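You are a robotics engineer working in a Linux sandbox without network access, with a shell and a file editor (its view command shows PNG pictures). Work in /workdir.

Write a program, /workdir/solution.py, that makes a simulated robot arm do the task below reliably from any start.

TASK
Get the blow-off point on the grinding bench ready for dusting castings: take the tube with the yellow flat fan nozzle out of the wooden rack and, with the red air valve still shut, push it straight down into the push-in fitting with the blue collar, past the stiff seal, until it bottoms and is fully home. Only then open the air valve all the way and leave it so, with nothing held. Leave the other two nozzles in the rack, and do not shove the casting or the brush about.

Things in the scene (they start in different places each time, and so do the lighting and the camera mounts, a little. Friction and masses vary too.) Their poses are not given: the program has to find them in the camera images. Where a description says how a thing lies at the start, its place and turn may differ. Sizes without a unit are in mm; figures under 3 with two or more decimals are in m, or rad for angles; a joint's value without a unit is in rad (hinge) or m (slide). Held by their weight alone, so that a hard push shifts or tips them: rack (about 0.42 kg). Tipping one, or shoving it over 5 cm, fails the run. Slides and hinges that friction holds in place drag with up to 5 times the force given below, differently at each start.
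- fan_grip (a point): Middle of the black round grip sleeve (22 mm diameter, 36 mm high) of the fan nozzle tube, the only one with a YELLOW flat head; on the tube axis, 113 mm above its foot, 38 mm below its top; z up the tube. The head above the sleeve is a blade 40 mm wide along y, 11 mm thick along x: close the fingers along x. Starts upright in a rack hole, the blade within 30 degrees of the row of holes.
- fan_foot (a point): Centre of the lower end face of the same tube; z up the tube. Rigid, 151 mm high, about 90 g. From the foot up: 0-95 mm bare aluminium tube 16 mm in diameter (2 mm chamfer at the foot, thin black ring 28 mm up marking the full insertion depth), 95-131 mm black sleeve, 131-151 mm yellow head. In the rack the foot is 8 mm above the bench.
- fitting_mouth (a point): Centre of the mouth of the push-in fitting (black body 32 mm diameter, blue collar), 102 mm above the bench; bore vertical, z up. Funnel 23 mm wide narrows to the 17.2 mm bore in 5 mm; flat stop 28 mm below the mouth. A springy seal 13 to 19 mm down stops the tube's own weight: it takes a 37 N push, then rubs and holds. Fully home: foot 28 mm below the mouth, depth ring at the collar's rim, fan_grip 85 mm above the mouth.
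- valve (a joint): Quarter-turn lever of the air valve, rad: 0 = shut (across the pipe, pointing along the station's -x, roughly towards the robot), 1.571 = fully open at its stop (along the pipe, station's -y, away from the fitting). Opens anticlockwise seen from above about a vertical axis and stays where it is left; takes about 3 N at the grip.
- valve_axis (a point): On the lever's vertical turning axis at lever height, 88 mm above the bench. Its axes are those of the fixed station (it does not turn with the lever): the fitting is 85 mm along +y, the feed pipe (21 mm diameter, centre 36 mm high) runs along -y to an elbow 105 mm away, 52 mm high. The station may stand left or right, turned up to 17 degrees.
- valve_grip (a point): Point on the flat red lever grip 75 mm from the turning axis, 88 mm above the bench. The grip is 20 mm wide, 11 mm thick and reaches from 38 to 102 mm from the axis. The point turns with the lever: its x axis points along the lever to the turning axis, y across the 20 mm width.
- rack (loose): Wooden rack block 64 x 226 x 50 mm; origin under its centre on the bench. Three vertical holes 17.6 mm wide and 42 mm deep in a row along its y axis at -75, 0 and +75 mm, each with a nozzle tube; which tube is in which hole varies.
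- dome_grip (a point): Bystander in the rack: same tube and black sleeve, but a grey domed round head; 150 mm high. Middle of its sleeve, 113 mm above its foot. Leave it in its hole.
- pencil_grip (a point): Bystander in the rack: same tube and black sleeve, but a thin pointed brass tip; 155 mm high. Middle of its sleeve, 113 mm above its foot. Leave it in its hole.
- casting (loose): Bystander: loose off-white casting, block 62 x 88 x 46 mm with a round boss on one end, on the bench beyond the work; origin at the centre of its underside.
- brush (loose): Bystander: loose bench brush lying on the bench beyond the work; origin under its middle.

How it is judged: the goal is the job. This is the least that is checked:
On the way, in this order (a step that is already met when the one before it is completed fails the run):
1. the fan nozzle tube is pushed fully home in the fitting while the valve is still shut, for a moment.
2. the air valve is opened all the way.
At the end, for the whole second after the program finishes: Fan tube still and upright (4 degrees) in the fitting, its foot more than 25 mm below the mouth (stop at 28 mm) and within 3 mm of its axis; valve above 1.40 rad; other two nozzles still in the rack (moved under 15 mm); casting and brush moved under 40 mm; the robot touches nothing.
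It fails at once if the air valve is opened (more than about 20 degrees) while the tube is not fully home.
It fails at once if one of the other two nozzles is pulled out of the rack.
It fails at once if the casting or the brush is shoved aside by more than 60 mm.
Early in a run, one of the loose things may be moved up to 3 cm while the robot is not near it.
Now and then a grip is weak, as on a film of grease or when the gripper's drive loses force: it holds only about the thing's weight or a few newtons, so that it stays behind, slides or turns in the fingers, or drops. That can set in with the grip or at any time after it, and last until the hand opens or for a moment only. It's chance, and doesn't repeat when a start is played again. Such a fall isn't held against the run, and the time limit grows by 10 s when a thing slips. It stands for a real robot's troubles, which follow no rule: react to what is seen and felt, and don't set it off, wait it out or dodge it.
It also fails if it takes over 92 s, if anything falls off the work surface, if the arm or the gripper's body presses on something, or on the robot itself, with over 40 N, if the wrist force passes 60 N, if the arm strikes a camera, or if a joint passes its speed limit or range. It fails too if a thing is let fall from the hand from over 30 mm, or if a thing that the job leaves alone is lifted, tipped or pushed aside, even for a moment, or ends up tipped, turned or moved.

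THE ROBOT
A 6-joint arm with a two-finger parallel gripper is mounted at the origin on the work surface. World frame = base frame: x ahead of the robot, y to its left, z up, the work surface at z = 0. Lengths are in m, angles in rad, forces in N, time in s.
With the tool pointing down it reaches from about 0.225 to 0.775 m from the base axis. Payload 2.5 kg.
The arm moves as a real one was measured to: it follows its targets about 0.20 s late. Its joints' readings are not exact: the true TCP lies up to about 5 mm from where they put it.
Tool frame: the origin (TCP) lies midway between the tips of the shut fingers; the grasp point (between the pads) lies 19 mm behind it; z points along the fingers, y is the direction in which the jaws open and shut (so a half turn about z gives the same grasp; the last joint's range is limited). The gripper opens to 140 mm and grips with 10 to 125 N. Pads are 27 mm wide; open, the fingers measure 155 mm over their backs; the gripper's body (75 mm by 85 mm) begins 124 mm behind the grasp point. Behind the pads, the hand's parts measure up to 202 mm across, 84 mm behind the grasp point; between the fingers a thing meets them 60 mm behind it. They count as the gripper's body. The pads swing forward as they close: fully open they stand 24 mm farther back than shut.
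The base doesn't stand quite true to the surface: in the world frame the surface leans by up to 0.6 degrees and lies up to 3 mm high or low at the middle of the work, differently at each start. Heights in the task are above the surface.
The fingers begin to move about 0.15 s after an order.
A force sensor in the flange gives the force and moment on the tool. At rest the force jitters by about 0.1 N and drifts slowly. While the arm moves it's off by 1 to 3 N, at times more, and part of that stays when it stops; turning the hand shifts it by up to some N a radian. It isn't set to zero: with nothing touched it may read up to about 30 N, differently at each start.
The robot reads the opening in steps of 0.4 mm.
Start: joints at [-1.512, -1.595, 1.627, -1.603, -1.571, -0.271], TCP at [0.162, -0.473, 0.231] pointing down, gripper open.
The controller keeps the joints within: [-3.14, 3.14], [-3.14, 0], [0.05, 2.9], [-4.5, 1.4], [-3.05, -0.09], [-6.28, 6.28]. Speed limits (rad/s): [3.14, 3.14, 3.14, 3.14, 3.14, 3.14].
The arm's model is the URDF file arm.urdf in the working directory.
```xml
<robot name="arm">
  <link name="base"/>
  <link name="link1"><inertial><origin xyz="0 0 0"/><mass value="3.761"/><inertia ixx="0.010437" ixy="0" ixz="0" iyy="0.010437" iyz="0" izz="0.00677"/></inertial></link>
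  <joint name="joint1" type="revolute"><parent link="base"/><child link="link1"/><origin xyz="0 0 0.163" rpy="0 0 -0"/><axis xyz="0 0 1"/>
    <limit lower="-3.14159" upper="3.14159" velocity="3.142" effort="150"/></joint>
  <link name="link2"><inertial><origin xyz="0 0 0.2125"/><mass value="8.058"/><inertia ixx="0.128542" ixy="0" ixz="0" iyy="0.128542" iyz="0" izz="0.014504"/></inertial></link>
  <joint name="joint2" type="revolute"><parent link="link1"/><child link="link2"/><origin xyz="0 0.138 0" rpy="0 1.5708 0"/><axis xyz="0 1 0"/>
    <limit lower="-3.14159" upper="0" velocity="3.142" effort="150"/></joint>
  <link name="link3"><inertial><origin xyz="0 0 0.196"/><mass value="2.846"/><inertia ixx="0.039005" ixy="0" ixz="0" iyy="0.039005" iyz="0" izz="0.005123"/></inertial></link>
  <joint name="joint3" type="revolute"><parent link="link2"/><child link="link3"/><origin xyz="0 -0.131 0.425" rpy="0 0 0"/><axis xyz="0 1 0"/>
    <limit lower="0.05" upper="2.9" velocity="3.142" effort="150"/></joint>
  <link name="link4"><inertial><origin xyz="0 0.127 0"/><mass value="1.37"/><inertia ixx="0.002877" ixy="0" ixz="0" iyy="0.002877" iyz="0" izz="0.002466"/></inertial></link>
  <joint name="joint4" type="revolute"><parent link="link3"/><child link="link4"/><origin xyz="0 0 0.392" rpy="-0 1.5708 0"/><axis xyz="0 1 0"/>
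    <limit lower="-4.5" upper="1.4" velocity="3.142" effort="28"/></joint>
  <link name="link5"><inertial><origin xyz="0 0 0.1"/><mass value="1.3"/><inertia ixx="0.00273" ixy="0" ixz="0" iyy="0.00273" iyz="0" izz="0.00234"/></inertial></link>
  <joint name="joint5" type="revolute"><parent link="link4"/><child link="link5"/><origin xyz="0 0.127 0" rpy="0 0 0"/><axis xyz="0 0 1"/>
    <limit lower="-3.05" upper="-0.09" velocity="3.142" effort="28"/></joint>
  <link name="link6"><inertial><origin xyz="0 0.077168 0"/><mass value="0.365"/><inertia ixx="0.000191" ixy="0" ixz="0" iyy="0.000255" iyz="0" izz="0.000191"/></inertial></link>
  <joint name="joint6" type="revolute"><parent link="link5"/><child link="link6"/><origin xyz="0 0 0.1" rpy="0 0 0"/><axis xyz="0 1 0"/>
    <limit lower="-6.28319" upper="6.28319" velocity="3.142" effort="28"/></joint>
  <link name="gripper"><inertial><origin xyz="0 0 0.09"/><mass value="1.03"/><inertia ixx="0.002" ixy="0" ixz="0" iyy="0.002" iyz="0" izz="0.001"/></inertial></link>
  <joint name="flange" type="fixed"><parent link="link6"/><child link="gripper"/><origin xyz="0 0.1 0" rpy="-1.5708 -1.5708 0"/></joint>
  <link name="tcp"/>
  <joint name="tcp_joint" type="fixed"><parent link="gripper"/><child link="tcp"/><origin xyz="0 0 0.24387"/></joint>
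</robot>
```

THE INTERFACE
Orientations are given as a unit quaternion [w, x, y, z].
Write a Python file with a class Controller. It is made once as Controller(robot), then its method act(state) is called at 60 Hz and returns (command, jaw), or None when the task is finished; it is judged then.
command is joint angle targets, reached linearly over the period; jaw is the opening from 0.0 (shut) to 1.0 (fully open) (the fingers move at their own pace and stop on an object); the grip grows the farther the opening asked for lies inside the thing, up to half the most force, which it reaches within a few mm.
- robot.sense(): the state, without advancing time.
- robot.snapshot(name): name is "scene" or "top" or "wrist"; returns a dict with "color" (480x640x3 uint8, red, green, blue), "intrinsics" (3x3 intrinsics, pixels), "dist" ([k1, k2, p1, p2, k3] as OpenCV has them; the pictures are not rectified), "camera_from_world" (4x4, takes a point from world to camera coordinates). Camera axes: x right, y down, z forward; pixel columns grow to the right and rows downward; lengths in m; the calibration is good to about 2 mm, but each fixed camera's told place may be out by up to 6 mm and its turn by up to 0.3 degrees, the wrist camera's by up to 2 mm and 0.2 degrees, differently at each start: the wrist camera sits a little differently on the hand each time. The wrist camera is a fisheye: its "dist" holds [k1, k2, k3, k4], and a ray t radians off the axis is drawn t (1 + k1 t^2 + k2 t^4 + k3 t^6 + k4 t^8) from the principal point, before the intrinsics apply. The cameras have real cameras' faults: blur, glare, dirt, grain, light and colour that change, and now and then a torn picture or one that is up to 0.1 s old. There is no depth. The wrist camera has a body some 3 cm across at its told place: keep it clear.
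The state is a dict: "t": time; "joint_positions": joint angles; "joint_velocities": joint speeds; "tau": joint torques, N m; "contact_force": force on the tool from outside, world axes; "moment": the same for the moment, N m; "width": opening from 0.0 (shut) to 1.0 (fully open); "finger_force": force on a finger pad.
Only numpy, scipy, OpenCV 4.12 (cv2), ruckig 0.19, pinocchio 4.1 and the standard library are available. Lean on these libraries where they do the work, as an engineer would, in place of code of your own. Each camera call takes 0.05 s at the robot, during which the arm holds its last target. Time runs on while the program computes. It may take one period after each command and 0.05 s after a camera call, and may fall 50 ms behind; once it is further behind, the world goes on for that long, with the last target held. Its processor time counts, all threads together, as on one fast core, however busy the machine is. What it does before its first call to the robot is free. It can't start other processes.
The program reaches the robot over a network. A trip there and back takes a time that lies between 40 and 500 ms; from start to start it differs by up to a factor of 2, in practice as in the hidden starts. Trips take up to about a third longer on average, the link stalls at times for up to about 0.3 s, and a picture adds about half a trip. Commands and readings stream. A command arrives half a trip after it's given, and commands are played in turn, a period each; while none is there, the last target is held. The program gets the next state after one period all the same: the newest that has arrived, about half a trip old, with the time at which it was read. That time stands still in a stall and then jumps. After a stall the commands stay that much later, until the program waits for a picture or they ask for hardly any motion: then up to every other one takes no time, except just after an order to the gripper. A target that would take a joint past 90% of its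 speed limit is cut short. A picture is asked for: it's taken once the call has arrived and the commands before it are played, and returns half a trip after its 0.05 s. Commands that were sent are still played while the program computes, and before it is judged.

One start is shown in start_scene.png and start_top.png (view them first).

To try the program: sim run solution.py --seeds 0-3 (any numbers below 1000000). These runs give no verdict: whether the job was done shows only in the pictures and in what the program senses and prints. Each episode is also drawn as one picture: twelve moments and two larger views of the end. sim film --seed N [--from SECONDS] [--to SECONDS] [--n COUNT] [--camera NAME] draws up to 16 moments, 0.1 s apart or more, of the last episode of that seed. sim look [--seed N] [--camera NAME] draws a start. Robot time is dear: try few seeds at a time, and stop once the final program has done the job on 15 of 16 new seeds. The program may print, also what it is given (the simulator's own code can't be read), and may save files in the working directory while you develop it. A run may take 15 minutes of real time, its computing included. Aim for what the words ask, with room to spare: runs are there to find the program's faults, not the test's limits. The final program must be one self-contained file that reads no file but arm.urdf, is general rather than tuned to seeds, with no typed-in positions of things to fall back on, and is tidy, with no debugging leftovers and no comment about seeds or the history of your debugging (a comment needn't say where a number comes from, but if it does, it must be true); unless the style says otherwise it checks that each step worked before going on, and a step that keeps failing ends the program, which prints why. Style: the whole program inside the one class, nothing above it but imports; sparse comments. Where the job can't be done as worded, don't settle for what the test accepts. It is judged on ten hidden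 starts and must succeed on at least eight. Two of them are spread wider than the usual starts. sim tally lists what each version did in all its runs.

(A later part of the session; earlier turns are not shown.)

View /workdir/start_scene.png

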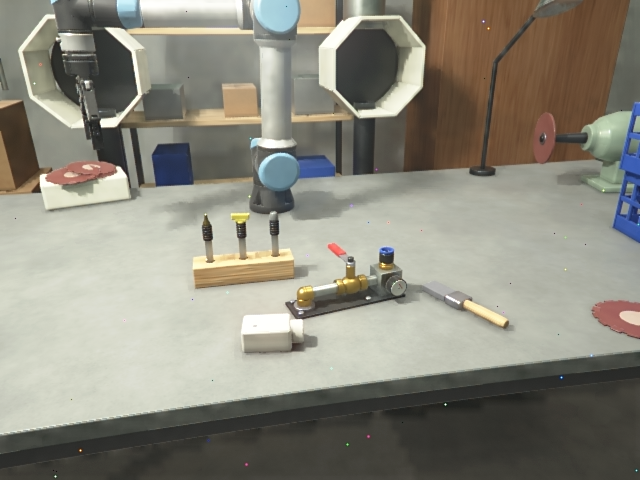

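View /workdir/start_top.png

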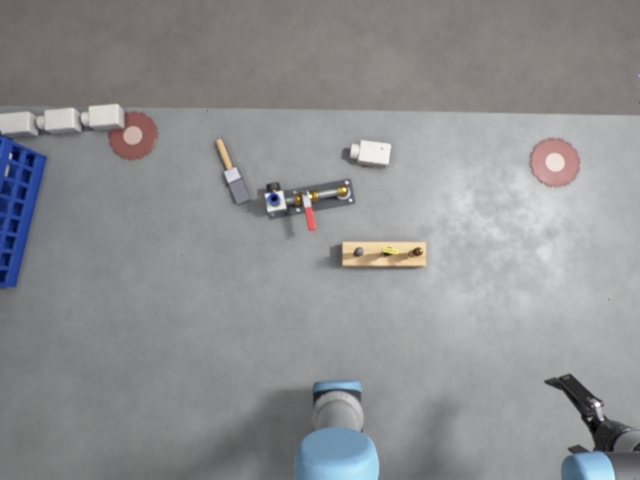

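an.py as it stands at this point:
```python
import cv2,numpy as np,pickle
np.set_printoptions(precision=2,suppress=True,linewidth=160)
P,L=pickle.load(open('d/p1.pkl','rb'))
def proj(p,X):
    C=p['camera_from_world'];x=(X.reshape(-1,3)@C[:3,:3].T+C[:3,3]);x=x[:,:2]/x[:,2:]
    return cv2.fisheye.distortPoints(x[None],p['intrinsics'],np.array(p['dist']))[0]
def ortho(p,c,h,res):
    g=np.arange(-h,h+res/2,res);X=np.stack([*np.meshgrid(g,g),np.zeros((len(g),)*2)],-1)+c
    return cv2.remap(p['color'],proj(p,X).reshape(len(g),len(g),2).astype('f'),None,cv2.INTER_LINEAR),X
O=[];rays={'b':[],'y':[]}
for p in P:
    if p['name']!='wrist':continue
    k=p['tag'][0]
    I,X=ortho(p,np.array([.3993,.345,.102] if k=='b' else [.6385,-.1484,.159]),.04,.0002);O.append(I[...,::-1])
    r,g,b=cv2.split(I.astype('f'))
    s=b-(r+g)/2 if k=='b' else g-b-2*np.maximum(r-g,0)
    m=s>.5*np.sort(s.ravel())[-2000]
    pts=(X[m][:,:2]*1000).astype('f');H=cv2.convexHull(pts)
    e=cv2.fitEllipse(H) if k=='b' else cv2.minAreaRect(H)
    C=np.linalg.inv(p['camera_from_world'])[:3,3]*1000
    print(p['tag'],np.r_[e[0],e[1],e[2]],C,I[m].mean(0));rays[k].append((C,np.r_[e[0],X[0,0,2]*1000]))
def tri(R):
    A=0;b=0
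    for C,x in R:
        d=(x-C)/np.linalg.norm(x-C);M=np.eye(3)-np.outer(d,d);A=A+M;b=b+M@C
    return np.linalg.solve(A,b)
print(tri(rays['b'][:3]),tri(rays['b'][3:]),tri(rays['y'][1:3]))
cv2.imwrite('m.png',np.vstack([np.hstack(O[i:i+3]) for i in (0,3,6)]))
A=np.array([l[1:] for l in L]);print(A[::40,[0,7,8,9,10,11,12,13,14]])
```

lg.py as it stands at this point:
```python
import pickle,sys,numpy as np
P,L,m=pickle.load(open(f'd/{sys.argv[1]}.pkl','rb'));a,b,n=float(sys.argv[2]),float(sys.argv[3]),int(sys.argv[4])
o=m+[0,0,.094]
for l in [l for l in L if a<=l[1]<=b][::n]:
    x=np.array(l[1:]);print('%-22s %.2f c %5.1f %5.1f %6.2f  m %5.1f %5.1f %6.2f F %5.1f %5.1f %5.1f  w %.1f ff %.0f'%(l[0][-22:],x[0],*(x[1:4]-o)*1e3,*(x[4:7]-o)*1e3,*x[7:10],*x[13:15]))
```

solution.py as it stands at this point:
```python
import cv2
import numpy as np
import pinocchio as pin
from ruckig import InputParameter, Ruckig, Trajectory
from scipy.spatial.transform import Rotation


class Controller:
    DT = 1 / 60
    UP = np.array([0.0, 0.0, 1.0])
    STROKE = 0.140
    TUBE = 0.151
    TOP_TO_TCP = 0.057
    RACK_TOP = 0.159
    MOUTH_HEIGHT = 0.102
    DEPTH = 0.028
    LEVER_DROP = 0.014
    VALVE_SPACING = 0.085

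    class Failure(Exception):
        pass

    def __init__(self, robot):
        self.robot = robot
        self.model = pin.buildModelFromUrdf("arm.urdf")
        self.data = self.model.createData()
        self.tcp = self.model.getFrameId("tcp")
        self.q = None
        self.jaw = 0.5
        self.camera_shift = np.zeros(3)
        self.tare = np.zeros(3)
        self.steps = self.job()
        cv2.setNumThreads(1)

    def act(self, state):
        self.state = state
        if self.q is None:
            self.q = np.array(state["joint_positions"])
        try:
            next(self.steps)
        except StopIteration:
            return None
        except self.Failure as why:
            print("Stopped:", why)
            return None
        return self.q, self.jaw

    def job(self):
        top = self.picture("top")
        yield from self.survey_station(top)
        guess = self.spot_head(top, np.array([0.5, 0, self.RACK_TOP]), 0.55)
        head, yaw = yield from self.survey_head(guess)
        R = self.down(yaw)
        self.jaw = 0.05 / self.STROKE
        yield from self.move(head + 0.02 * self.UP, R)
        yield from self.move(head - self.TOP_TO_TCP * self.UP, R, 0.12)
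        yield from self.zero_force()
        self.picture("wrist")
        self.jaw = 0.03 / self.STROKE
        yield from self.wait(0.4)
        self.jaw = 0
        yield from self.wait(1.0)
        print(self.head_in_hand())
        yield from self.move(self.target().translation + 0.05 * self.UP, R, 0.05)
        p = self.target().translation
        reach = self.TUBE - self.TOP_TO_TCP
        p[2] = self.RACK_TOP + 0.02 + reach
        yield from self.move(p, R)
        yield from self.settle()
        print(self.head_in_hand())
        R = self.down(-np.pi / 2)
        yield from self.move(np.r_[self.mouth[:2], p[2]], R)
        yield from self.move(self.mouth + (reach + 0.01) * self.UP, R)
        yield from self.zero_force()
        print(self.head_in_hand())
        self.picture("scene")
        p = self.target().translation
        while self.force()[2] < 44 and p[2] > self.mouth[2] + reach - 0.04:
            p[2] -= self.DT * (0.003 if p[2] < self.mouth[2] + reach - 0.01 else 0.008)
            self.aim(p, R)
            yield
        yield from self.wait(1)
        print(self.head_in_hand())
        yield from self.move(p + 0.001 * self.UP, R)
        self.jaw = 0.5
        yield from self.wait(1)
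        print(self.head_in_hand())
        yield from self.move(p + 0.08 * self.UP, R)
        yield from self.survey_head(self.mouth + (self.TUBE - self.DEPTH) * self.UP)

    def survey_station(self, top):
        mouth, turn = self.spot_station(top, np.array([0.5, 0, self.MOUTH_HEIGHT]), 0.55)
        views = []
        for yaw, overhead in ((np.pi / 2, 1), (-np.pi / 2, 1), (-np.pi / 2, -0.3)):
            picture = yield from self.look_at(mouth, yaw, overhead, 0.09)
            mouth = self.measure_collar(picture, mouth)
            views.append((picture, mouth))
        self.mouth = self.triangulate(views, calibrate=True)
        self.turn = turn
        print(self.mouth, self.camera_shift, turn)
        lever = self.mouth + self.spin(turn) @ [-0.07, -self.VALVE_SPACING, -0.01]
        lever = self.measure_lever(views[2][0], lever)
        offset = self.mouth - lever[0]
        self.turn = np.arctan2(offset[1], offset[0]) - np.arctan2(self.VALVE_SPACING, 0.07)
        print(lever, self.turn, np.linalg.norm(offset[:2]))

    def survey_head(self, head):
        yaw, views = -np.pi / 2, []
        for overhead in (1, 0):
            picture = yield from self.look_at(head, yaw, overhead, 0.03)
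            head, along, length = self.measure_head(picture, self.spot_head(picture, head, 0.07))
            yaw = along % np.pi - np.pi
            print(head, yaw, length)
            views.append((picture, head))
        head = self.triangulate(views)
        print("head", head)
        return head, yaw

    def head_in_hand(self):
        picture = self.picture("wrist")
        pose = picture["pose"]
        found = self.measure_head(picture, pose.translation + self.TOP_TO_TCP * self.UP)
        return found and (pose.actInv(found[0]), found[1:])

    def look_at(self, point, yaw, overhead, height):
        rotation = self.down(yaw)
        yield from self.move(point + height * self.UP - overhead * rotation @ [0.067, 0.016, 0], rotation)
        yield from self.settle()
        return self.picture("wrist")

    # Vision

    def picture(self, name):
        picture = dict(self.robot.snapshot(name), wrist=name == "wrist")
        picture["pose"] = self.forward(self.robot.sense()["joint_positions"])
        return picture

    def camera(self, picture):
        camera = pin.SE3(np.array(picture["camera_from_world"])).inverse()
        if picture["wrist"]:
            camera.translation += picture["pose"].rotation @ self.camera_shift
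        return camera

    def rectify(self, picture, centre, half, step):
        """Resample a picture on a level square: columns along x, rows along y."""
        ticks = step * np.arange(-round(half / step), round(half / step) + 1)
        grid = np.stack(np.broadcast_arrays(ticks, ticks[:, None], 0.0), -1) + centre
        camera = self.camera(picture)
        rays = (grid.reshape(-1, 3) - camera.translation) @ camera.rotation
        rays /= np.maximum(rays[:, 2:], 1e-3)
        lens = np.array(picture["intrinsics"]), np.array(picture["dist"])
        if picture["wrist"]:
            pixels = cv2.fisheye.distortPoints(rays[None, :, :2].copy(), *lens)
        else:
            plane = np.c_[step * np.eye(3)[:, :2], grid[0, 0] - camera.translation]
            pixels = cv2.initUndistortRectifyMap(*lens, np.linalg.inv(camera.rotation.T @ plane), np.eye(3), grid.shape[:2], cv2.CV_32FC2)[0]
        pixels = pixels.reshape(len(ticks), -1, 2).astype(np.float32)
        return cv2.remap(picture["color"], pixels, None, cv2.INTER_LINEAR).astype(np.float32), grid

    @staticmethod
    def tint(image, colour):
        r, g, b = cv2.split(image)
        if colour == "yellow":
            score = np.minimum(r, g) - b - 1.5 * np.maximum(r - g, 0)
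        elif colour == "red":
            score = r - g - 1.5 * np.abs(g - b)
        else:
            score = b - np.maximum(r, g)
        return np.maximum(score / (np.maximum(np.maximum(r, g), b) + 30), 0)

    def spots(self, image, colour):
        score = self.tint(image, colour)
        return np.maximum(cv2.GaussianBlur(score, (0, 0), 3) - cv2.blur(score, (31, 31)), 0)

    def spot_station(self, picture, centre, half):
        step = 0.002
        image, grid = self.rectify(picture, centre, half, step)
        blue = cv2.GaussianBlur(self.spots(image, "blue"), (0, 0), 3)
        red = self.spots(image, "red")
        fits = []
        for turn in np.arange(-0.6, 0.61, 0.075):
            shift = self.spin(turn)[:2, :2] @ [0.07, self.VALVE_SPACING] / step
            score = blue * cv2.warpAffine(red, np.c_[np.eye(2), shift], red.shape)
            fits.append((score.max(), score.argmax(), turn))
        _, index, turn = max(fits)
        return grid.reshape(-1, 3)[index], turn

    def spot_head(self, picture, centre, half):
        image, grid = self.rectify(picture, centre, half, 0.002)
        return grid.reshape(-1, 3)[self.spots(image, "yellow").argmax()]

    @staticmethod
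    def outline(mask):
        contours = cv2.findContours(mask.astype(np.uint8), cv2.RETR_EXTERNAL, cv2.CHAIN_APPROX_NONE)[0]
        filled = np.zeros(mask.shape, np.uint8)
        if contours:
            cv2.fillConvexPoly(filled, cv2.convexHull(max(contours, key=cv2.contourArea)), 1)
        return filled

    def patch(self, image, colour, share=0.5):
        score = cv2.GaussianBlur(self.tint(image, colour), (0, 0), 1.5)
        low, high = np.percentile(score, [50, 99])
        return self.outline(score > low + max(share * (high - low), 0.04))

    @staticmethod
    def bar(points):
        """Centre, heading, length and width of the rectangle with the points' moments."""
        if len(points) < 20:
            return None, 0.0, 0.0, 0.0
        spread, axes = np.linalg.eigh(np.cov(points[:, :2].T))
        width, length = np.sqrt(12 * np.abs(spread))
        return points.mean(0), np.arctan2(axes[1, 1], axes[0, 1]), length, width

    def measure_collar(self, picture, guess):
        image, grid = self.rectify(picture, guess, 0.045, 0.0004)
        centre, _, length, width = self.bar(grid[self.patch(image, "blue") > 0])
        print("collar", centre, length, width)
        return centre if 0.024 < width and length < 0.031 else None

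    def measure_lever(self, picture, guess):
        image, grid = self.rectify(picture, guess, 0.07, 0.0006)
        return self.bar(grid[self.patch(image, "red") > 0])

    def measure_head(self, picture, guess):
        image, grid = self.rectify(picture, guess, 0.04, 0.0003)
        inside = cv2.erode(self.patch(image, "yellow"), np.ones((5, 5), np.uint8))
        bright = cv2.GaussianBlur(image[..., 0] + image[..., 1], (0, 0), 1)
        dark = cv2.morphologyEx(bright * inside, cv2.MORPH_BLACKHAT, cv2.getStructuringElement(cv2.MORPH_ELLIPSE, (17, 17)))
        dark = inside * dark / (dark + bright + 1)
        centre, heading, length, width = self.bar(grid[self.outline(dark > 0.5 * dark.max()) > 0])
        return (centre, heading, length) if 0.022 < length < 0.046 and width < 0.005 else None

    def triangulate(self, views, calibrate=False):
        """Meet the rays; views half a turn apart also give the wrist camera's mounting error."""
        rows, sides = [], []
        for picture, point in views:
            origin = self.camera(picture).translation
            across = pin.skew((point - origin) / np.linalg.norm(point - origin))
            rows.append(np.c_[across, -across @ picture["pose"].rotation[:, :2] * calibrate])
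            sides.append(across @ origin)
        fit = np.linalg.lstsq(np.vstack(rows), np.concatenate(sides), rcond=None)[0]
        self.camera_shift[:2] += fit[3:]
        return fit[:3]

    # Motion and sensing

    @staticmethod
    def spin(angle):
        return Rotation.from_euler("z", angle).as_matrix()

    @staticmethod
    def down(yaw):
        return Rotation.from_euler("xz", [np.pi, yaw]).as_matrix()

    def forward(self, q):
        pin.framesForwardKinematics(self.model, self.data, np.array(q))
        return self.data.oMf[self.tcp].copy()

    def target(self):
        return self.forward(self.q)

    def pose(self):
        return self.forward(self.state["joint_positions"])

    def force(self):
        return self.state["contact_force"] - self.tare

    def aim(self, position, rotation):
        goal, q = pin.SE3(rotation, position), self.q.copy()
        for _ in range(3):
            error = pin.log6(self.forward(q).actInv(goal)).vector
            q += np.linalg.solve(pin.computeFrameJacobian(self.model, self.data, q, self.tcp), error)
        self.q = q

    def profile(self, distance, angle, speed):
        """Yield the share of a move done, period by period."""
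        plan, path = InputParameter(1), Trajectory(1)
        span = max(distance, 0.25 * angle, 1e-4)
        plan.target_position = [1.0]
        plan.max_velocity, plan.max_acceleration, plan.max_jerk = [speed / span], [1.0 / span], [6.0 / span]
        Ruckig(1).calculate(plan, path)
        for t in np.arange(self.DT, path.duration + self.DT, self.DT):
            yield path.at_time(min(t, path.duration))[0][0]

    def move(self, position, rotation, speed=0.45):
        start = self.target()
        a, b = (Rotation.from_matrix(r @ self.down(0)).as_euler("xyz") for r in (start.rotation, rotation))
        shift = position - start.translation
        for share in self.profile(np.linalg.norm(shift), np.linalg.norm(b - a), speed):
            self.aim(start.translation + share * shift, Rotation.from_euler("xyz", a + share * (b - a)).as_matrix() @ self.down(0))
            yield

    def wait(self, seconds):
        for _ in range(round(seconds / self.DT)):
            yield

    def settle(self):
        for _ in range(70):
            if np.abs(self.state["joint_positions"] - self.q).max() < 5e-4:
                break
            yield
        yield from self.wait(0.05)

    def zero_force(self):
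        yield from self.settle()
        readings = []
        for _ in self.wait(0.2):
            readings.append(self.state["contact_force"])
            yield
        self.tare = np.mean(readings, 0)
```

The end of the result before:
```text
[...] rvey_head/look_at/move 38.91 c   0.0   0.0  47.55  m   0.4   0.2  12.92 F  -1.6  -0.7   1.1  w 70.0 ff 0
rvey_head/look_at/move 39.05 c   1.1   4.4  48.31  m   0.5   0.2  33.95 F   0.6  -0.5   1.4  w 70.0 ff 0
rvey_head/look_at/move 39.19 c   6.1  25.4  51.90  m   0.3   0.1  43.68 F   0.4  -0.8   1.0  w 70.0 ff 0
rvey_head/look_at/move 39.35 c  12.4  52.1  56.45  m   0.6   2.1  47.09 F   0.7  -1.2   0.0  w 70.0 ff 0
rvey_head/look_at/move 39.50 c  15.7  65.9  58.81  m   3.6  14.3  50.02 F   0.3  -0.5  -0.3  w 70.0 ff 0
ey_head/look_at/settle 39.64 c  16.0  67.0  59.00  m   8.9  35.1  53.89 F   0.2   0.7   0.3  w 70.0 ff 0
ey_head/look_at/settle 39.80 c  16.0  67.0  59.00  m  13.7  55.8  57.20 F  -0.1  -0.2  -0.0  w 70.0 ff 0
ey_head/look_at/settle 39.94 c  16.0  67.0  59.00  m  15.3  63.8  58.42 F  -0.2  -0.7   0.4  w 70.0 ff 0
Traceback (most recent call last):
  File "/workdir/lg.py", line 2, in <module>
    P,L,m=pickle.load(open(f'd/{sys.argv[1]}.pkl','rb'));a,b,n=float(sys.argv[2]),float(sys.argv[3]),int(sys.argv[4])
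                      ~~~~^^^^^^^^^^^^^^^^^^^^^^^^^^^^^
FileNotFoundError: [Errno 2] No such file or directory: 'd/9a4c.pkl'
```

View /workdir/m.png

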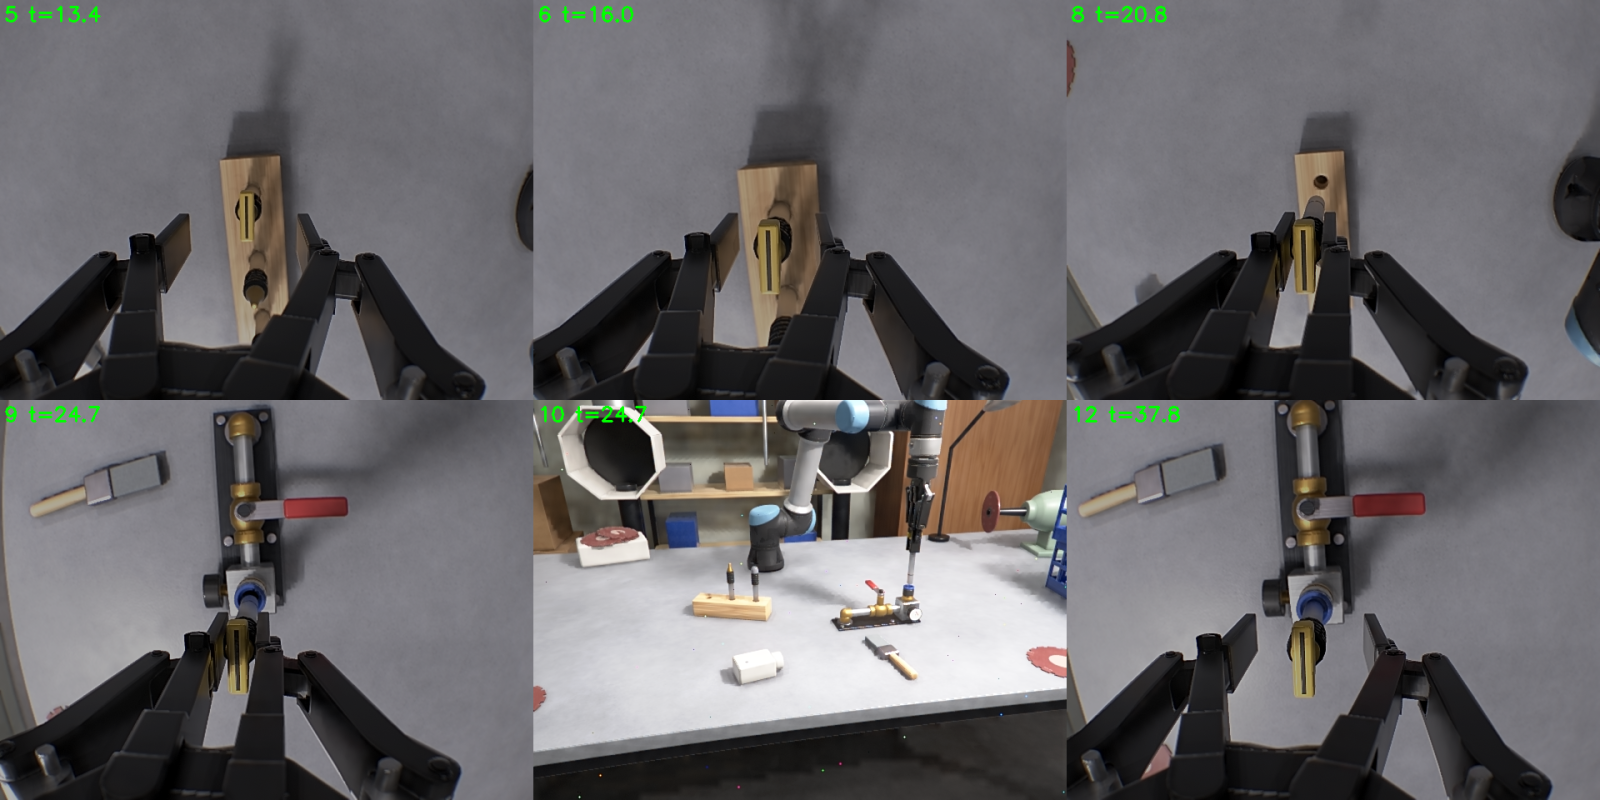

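```bash
cd /workdir; cat > an.py <<'E'
from solution import *
import pickle
from scipy.optimize import nnls
c=Controller(None);c.q=np.array([.3,-1.3,1.4,-1.6,-1.57,1.5])
def J(p):
    for i in range(5):c.aim(np.array(p),c.down(-np.pi/2))
    return pin.computeFrameJacobian(c.model,c.data,c.q,c.tcp,pin.LOCAL_WORLD_ALIGNED)
j=J([.558,.358,.16]);F=np.array([-11,-5.4,53]);tau=j.T@np.r_[F,np.cross([0,0,-.09],F)]
print(c.q,tau)
A=np.c_[j[:3,:3]@tau[:3],j[:3,3:]@tau[3:]];k=nnls(A,[.0013,.0006,.00545]);print(1/k[0],k[1])
for r in (.35,.45,.55,.66,.75):
    j=J([r,0,.16]);print(r,1e-3/np.diag(j@np.diag(np.repeat(k[0],3))@j.T)[:3],(j[2]**2).sum())
P,L,m=pickle.load(open('d/4646.pkl','rb'));P1,_=pickle.load(open('d/p1.pkl','rb'))
O=[]
for p in [P[4],P[6],P[9],P1[9]]:
    I=p['color'].astype('f');w=np.median(I[:240:4,::4].reshape(-1,3),0);print(w)
    I2=I*w.mean()/w
    s=np.s_[80:380,200:400]
    O.append(np.vstack([I[s][...,::-1],np.dstack([c.tint(I2,'yellow')[s]*600]*3)]))
cv2.imwrite('m.png',cv2.resize(np.hstack(O),None,fx=1.7,fy=1.7))
E
python3 an.py
```

View /workdir/m.png

```text
[ 0.36690821 -1.18273092  1.31713143 -1.70520761 -1.57079764  1.93770821] [ 9.24800000e-01 -3.32770819e+01 -1.99521645e+01 -4.63970256e-03
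 -4.74894325e-01 -6.62241413e-06]
[ 5738.2984623  14299.29752111] 5.621940314625484e-05
0.35 [31.83017629 29.7682138  16.51779191] 0.35338811003117643
0.45 [27.10289058 21.57776652 13.58392716] 0.42842000149686216
0.55 [26.39392414 15.9097824  10.98596423] 0.5283170280502367
0.66 [28.83574373 11.72115093  8.69307635] 0.666086907545531
0.75 [34.61597636  9.34798979  7.25833687] 0.7965673939685438
[113. 111. 116.]
[117. 116. 122.]
[122. 121. 127.]
[77. 78. 80.]
[ WARN:0@0.381] global loadsave.cpp:1063 imwrite_ Unsupported depth image for selected encoder is fallbacked to CV_8U.
```

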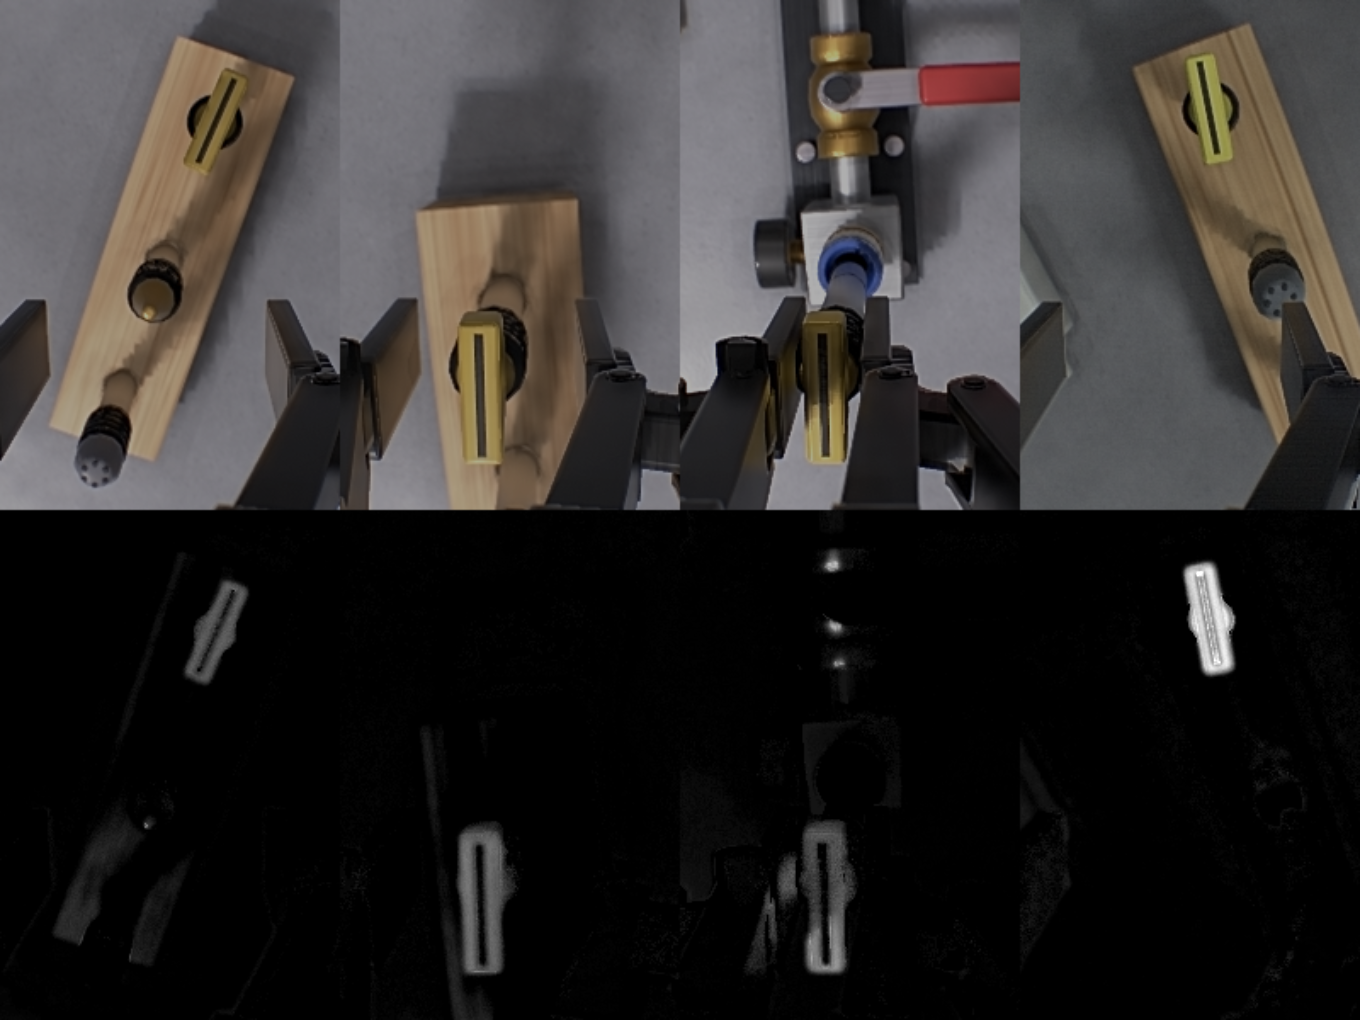

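```bash
cd /workdir; cat > edit.py <<'E'
s=open('solution.py').read()
a=s.index('    def job(self)');b=s.index('    # Vision')
s=s[:a]+'''    def job(self):
        overview = [self.picture("top"), self.picture("scene")]
        yield from self.survey_station(overview)
        places = self.spot_heads(overview, self.RACK_TOP)
        for _ in range(4):
            try:
                yield from self.fetch_tube(places)
                yield from self.carry()
                yield from self.insert()
                break
            except self.Setback as why:
                print("Trying again:", why.args[0])
                places = why.args[1:]
        else:
            raise self.Failure("the tube could not be pushed home, so the valve stays shut")
        yield from self.open_valve()

    def survey_station(self, overview):
        for picture in overview:
            guess = self.spot_station(picture)
            first = yield from self.view_station(*guess, np.pi / 2)
            second = first and (yield from self.view_station(*first, -np.pi / 2))
            if second:
                break
        else:
            raise self.Failure("the fitting and the valve lever were not found")
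        # Views half a turn apart err in opposite directions by the camera's mounting error.
        self.mouth, self.turn = (first[0] + second[0]) / 2, second[1]
        self.camera_shift[:2] = (self.down(-np.pi / 2).T @ (self.mouth - second[0]))[:2]
        self.bench = self.mouth[2] - self.MOUTH_HEIGHT
        print("DBG station", first, second, self.camera_shift)

    def view_station(self, mouth, turn, yaw):
        self.jaw = 1.0
        yield from self.hover(mouth + [-0.02, -0.06 if yaw > 0 else -0.02, 0], yaw, 0.09)
        return (yield from self.observe(self.measure_station, mouth, turn))

    def fetch_tube(self, places):
        for place in places:
            seen = yield from self.view_head(place)
            if seen:
                return (yield from self.take_standing(*seen))
        raise self.Failure("the fan nozzle was not found")

    def view_head(self, top):
        """Top and blade heading of the standing tube, seen from straight above."""
        yaw = -np.pi / 2
        self.jaw = 0.6
        for _ in range(3):
            yield from self.hover(top, yaw, 0.035)
            seen = yield from self.observe(self.measure_head, top, 0.09)
            print("DBG head", top, seen)
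            if not seen:
                return None
            centred = np.linalg.norm(seen[0] - top) < 0.015
            top, yaw = seen
            if centred:
                break
        return top, yaw

    def take_standing(self, top, yaw):
        in_fitting = np.linalg.norm((top - self.mouth)[:2]) < 0.04
        if not in_fitting and abs(top[2] - self.bench - self.RACK_TOP) < 0.01:
            top[2] = (top[2] + self.bench + self.RACK_TOP) / 2
        rotation = self.down(yaw)
        if in_fitting:
            axis = top - self.mouth + 0.009 * self.UP
            rotation = Rotation.align_vectors([axis], [self.UP])[0].as_matrix() @ rotation
        self.jaw = 0.045 / self.STROKE
        yield from self.move(top - 0.015 * rotation[:, 2], rotation)
        yield from self.move(top + self.TOP_TO_TCP * rotation[:, 2], rotation, 0.15)
        yield from self.settle()
        offset = yield from self.observe(self.measure_slip)
        print("DBG pregrip", offset)
        if offset is None or np.abs(offset[:2]).max() > 0.006:
            yield from self.let_go()
            raise self.Setback("the tube is not between the fingers", top)
        yield from self.shift(rotation[:, 1] * offset[1])
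        yield from self.grip()
        self.foot, self.lean = np.array([0, 0, self.TUBE - self.TOP_TO_TCP]), 0.0
        self.gripped = yield from self.observe(self.measure_slip)
        print("DBG gripped", self.gripped, self.state["finger_force"])
        if self.gripped is None or not self.holding():
            yield from self.let_go()
            raise self.Setback("the grip did not take", top)
        if in_fitting:
            return
        yield from self.shift(0.02 * self.UP, 0.06)
        yield from self.settle()
        slip = yield from self.slip()
        if slip is None or abs(slip[0]) > 0.003:
            yield from self.shift(-np.clip(0.02 - slip[0], 0, 0.02) * self.UP if slip else np.zeros(3), 0.04)
            yield from self.let_go()
            raise self.Setback("the tube slipped as it was lifted", top)
        yield from self.shift(0.028 * self.UP, 0.08)

    def carry(self):
        start = self.target().act(self.foot)
        if np.linalg.norm(start - self.mouth) < 0.03:
            return (yield from self.move_foot(start, -np.pi / 2, 0.05))
        height = self.bench + self.CLEARANCE
        yaw = self.angles(self.target().rotation)[2]
        legs = [(np.r_[start[:2], height], yaw), (np.r_[self.mouth[:2], height], -np.pi / 2),
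                (self.mouth + 0.04 * self.UP, -np.pi / 2)]
        for foot, yaw in legs:
            yield from self.move_foot(foot, yaw)
            if not self.holding():
                break
        yield from self.settle()
        slip = yield from self.slip()
        if slip is None:
            raise self.Setback("the tube was lost on the way", np.r_[start[:2], self.RACK_TOP])
        slide, self.lean = slip
        self.foot = self.pitch(-self.lean) @ [0, 0, self.foot[2] + self.PAD + slide] - self.PAD * self.UP

    def insert(self):
        yaw = self.angles(self.target().rotation)[2]
        seated = self.mouth + (self.TUBE - self.DEPTH) * self.UP
        ring = [self.spin(angle) @ [0.006, 0, 0] for angle in yaw + np.radians([0, 180, 60, 240, 120, 300])]
        for offset in [np.zeros(3)] + ring:
            if self.target().act(self.foot)[2] > self.mouth[2]:
                yield from self.move_foot(self.mouth + offset + 0.005 * self.UP, yaw, 0.1)
            yield from self.zero_force()
            depth, bottomed = yield from self.press()
            print("DBG press", depth, bottomed, self.state["t"])
            if depth > self.ENTERED:
                break
            yield from self.shift((depth + 0.008) * self.UP)
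        else:
            raise self.Failure("the tube does not enter the fitting")
        unloaded = self.pose().translation[2] + 0.0005 - self.target().translation[2]
        yield from self.shift(unloaded * self.UP, 0.02)
        yield from self.wait(0.3)
        slip = yield from self.slip()
        if slip:
            depth += self.TUBE - self.TOP_TO_TCP + slip[0] - self.foot[2]
        yield from self.let_go()
        if not bottomed or depth < self.PAST_SEAL:
            raise self.Setback("the tube did not bottom in the fitting", seated)
        seen = yield from self.view_head(seated)
        if not seen or np.linalg.norm(seen[0] - seated) > 0.009:
            raise self.Setback("the tube does not stand fully home", seated)

    def press(self):
        """Push down until the tube stops; return its depth and whether it took the full force.

        The target leads the measured height by no more than the arm yields under
        `effort`, which bounds the force however late the readings are.
        """
        rotation, goal = self.target().rotation, self.target().translation.copy()
        jacobian = pin.computeFrameJacobian(self.model, self.data, self.q, self.tcp, pin.LOCAL_WORLD_ALIGNED)[:3]
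        give = jacobian @ jacobian[2] / self.JOINT_STIFFNESS
        force, effort, history = np.zeros(3), 24.0, []
        for _ in self.wait(20):
            force += 0.25 * (self.force() - force)
            depth = self.mouth[2] - self.pose().act(self.foot)[2]
            history.append((depth, force[2]))
            recent = np.array(history[-24:])
            stalled = len(recent) == 24 and np.ptp(recent[:, 0]) < 0.0003
            wanted = 43.0 if depth > self.PAST_SEAL else 49.0
            if depth > self.DEPTH + 0.006:
                return depth, False
            if depth <= self.ENTERED:
                if stalled and recent[:, 1].min() > 15:
                    return depth, False
            elif stalled and recent[:, 1].min() > wanted - 4:
                return depth, True
            elif force[2] > 0.65 * effort:
                effort = np.clip(effort + 0.9 * (wanted - force[2]) * self.DT, 30, 68)
            else:
                effort += 2 * (42 - effort) * self.DT
            goal[2] = max(goal[2] - 0.008 * self.DT, self.pose().translation[2] - give[2] * effort)
            goal[:2] += 1e-4 * self.DT * (force[:2] - np.clip(force[:2], -2, 2))
            self.aim(goal - np.r_[give[:2], 0] * max(force[2], 0), rotation)
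            yield
        return depth, False

    def open_valve(self):
        pivot = self.mouth + self.spin(self.turn) @ [0, -self.VALVE_SPACING, -self.LEVER_DROP]

        def on_lever(angle):
            return pivot + self.spin(self.turn + angle) @ [-0.075, 0, -0.014], self.down(self.turn + angle)

        angle = 0.0
        for _ in range(3):
            position, rotation = on_lever(angle)
            self.jaw = 0.045 / self.STROKE
            yield from self.move(np.r_[position[:2], self.target().translation[2]], rotation)
            yield from self.move(position, rotation, 0.25)
            self.jaw = 0.024 / self.STROKE
            yield from self.zero_force()
            start, sweep, drag = angle, max(1.52 - angle, 0), []
            for share in self.profile(0, sweep, 0.15):
                angle = start + share * sweep
                self.aim(*on_lever(angle))
                drag.append(-self.force() @ self.pose().rotation[:, 1])
                if np.linalg.norm(self.force()) > 35:
                    break
                yield
            limit = min(np.median(drag) + 7, 24) if sweep > 0.5 else 22
            while angle < 1.75 and -self.force() @ self.pose().rotation[:, 1] < limit and np.linalg.norm(self.force()) < 35:
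                angle += 0.04 * self.DT
                self.aim(*on_lever(angle))
                yield
            print("DBG valve", angle, np.median(drag))
            self.jaw = 0.06 / self.STROKE
            yield from self.wait(0.4)
            yield from self.shift(0.06 * self.UP)
            yield from self.settle()
            lever = yield from self.observe(self.measure_lever, pivot + self.spin(self.turn + angle) @ [-0.07, 0, 0.004])
            if lever is None:
                raise self.Failure("the valve lever cannot be seen")
            arm = self.spin(-self.turn) @ (pivot - lever)
            angle = np.arctan2(arm[1], arm[0])
            if angle > 1.52:
                return print(f"Done: tube fully home, valve seen at {angle:.2f} rad")
        raise self.Failure("the valve does not open all the way")

    def grip(self):
        self.jaw = 0.028 / self.STROKE
        yield from self.wait(0.3)
        for self.jaw in np.linspace(self.jaw, 0, 24):
            yield
        yield from self.wait(0.4)

    def holding(self):
        return 0.014 < self.state["width"] * self.STROKE < 0.026

    def slip(self):
        """Slide and turn of the tube since it was gripped, or None if it is gone."""
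        now = (yield from self.observe(self.measure_slip)) if self.holding() else None
        print("DBG slip", now, self.state["t"], self.state["width"] * 140, self.state["finger_force"])
        if now is None:
            return None
        # The bearing of the head is far more exact than its range, so a pure slide is tried first.
        before, after = (self.CAMERA - offset + self.TOP_TO_TCP * self.UP for offset in (self.gripped, now))
        slide = before[2] - before[0] * after[2] / after[0]
        if abs(slide) < 0.002 or abs(slide - (now - self.gripped)[2]) < 0.004:
            return slide, 0.0
        slide = (now - self.gripped)[2]
        return slide, np.arctan2((now - self.gripped)[0], max(self.TOP_TO_TCP - self.PAD - slide, 0.025))

    def let_go(self):
        self.jaw = 0.055 / self.STROKE
        yield from self.wait(0.4)
        yield from self.shift(-0.085 * self.target().rotation[:, 2], 0.2)

    def hover(self, point, yaw, height):
        rotation = self.down(yaw)
        yield from self.move(point + height * self.UP - rotation[:, :2] @ self.CAMERA[:2], rotation)
        yield from self.settle()

    def observe(self, measure, *args):
        """Measure in wrist pictures until two agree, as any one may be torn or stale."""
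        results = []
        for _ in range(4):
            result = measure(self.picture("wrist"), *args)
            yield
            if result is not None:
                point = result[0] if isinstance(result, tuple) else result
                for earlier in results:
                    if np.all(np.abs(point - earlier) < [0.0015, 0.0015, 0.004]):
                        point[:] = (point + earlier) / 2
                        return result
                results.append(point)
        return None

'''+s[b:]
a=s.index('    def spot_head(');b=s.index('    @staticmethod\n    def outline')
s=s[:a]+'''    def spot_heads(self, pictures, height):
        """The yellowest places off the station, whose brass looks much the same."""
        places = []
        for picture in pictures:
            image, grid = self.rectify(picture, np.r_[self.REACH, height], 0.5, 0.002)
            local = (grid - self.mouth) @ self.spin(self.turn)
            score = self.spots(image, "yellow") * self.reachable(grid)
            score[(np.abs(local[..., 0]) < 0.045) & (np.abs(local[..., 1] + 0.1) < 0.14)] = 0
            for _ in range(2):
                places.append(grid.reshape(-1, 3)[score.argmax()])
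                score[np.linalg.norm(grid - places[-1], axis=2) < 0.06] = 0
        return places[::2] + places[1::2]

    @staticmethod
    def reachable(grid):
        return np.abs(np.hypot(grid[..., 0], grid[..., 1]) - 0.52) < 0.3

'''+s[b:]
a=s.index('    def measure_collar');b=s.index('    # Motion')
s=s[:a]+'''    def measure_lever(self, picture, guess):
        image, grid = self.rectify(picture, guess, 0.09, 0.0006)
        centre, _, length, width = self.bar(grid[self.patch(image, "red") > 0])
        return centre if 0.056 < length < 0.07 and 0.014 < width < 0.026 else None

    def measure_station(self, picture, mouth, turn):
        image, grid = self.rectify(picture, mouth, 0.06, 0.0004)
        mouth, _, length, width = self.bar(grid[self.patch(image, "blue") > 0])
        if not 0.023 < width <= length < 0.03:
            return None
        lever = self.measure_lever(picture, mouth + self.spin(turn) @ self.SHUT_LEVER)
        if lever is None:
            return None
        # The known spacing of collar and lever gives both the turn and the range.
        ratio = complex(*(lever - mouth)[:2]) / complex(*self.SHUT_LEVER[:2])
        eye = self.camera(picture).translation
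        return (eye + (mouth - eye) / abs(ratio), np.angle(ratio)) if abs(abs(ratio) - 1) < 0.06 else None

    def measure_head(self, picture, guess, half):
        """Top of the fan head and its heading, from the dark slot of known length in it."""
        image, grid = self.rectify(picture, guess, half, 0.0004)
        bright = cv2.GaussianBlur(image[..., 0] + image[..., 1], (0, 0), 0.8)
        disc = cv2.getStructuringElement(cv2.MORPH_ELLIPSE, (13, 13))
        dark = 1 - (bright + 5) / (cv2.morphologyEx(bright, cv2.MORPH_CLOSE, disc) + 5)
        yellow = self.tint(image, "yellow")
        count, labels, stats, _ = cv2.connectedComponentsWithStats((dark > 0.25).astype(np.uint8))
        best, found = 0.06, None
        for label in np.flatnonzero((stats[:, 4] > 200) & (stats[:, 4] < 1400)):
            slot = labels == label
            around = cv2.dilate(slot.astype(np.uint8), disc) > 0
            slot &= dark > 0.5 * np.percentile(dark[slot], 80)
            centre, heading, length, width = self.bar(grid[slot])
            score = np.percentile(yellow[around & ~slot], 30)
            if 0.023 < length < 0.046 and width < 0.0045 and score > best:
                best, found = score, (centre, heading, length)
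        if not found:
            return None
        centre, heading, length = found
        along = self.spin(heading)[:, 0]
        ends = [self.edge(bright, grid, centre + way * length / 2 * along, way * along) for way in (-1, 1)]
        eye = self.camera(picture).translation
        top = eye + (np.mean(ends, 0) - eye) * self.SLOT / np.linalg.norm(ends[1] - ends[0])
        return top, heading % np.pi - np.pi

    @staticmethod
    def edge(image, grid, near, direction):
        """Where the image rises from dark to bright along a short line."""
        line = near + np.linspace(-0.0025, 0.0025, 51)[:, None] * direction
        cells = (line - grid[0, 0]) / (grid[0, 1, 0] - grid[0, 0, 0])
        rise = np.gradient(map_coordinates(image, [cells[:, 1], cells[:, 0]], order=1))
        return np.average(line, 0, np.maximum(rise - 0.4 * rise.max(), 1e-9))

    def measure_slip(self, picture):
        """Offset of the head from its intended place between the fingers, in the tool frame."""
        place = -self.TOP_TO_TCP * self.UP
        seen = self.measure_head(picture, picture["pose"].act(place), 0.045)
        return picture["pose"].actInv(seen[0]) - place if seen else None

'''+s[b:]
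s=s.replace("1.5 * np.maximum(r - g, 0)","np.maximum(r - g, 0)")
s=s.replace("def spot_station(self, picture, centre, half)","def spot_station(self, picture)").replace("self.rectify(picture, centre, half, step)\n        blue","self.rectify(picture, np.r_[self.REACH, self.MOUTH_HEIGHT], 0.55, step)\n        blue").replace('"blue"), (0, 0), 3)','"blue"), (0, 0), 3) * self.reachable(grid)')
s=s.replace("from scipy.spatial","from scipy.ndimage import map_coordinates\nfrom scipy.spatial")
s=s.replace("TOP_TO_TCP = 0.057","SLOT = 0.033\n    TOP_TO_TCP = 0.055")
s=s.replace("    STROKE = 0.140\n","""    STROKE = 0.140
    PAD = 0.019
    CAMERA = np.array([0.0674, 0.0158, -0.224])
    JOINT_STIFFNESS = 6000.0
    REACH = np.array([0.5, 0.0])
    CLEARANCE = 0.19
""")
s=s.replace("""0.085

    class Failure(Exception):
        pass
""",'''0.085
    SHUT_LEVER = np.array([-0.07, -VALVE_SPACING, -0.01])

    class Failure(Exception):
        """Ends the program."""

    class Setback(Exception):
        """A reason to fetch the tube again, followed by places to look for its head."""
''')
open('solution.py','w').write(s)
E
python3 edit.py
cat > devtail.py <<'E'

import pickle, sys, zlib, traceback
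np.set_printoptions(precision=4, suppress=True, legacy='1.25')
Base = Controller
class Controller(Base):
    def __init__(s, r):
        super().__init__(r); s.id=None; s.where=''
    def picture(s, name):
        p=super().picture(name); pickle.dump(dict(p,name=name,t=s.state['t'],pose=p['pose'].homogeneous,shift=s.camera_shift.copy(),mouth=getattr(s,'mouth',None),turn=getattr(s,'turn',None)),s.f); return p
    def act(s, st):
        if s.id is None:
            s.id='%04x'%(zlib.crc32(np.round(st['contact_force']).tobytes())&0xffff); print('ID',s.id); s.f=open('d/%s.log'%s.id,'wb',buffering=0)
        try: o=super().act(st)
        except Exception: print(traceback.format_exc()); o=None
        g=s.steps; n=[]
        while g is not None and hasattr(g,'gi_code'): n.append(g.gi_code.co_name); g=g.gi_yieldfrom
        s.where='/'.join(n[1:])
        pickle.dump((s.where,*map(float,(st['t'],*s.forward(s.q).translation,*s.pose().translation,*s.force(),*st['moment'],st['width']*140,st['finger_force']))),s.f)
        return o and s.fault(o)
    def fault(s,o): return o
E
cat > ld.py <<'E'
import pickle,pinocchio as pin
def load(i):
    f=open(f'd/{i}.log','rb');P=[];L=[]
    while 1:
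        try:o=pickle.load(f)
        except Exception:break
        if isinstance(o,dict):o['pose']=pin.SE3(o['pose']);P.append(o)
        else:L.append(o)
    return P,L,P[-1]['mouth']
E
sed -i "s|pickle.load(open(f'd/{sys.argv\[1\]}.pkl','rb'))|__import__('ld').load(sys.argv[1])|" lg.py mp.py
cat > an.py <<'E'
from solution import *
import pickle,time
np.set_printoptions(precision=4, suppress=True, legacy='1.25')
c=Controller(None);P,L,m=pickle.load(open('d/4646.pkl','rb'))
for p in P:p['pose']=pin.SE3(p['pose'])
t=time.time();g=c.spot_station(P[0]);print(g,time.time()-t)
for i in (1,2,3):print(c.measure_station(P[i],*g))
c.mouth,c.turn=g;h=c.spot_heads(P[:1],.159);print(h)
for i in (4,5):t=time.time();print(c.measure_head(P[i],h[0],.09),time.time()-t)
for i in (6,7,8,9,11,12):print(c.measure_slip(P[i]))
for i in (13,14):print(c.measure_head(P[i],m+[0,0,.123],.09))
E
python3 an.py
```

```text
(array([0.564, 0.358, 0.102]), 0.14999999999999958) 0.04536867141723633
None
(array([0.5599, 0.3573, 0.0939]), 0.06483032716340723)
(array([0.5585, 0.3586, 0.0947]), 0.06478504899717943)
[array([ 0.412, -0.216,  0.159]), array([0.548, 0.158, 0.159])]
(array([ 0.4099, -0.2165,  0.1572]), -1.9779894348936389) 0.020550966262817383
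(array([ 0.4081, -0.2173,  0.1595]), -1.978478752676871) 0.020618200302124023
[ 0.0019  0.     -0.0056]
[ 0.0018  0.0008 -0.0049]
[ 0.0019  0.0009 -0.0051]
[ 0.0025  0.001  -0.0065]
[ 0.0011  0.0005 -0.0046]
[ 0.0023  0.0009 -0.0102]
(array([0.5587, 0.3568, 0.226 ]), -1.5668873640602852)
(array([0.5573, 0.3555, 0.2278]), -1.5620260286757734)
```

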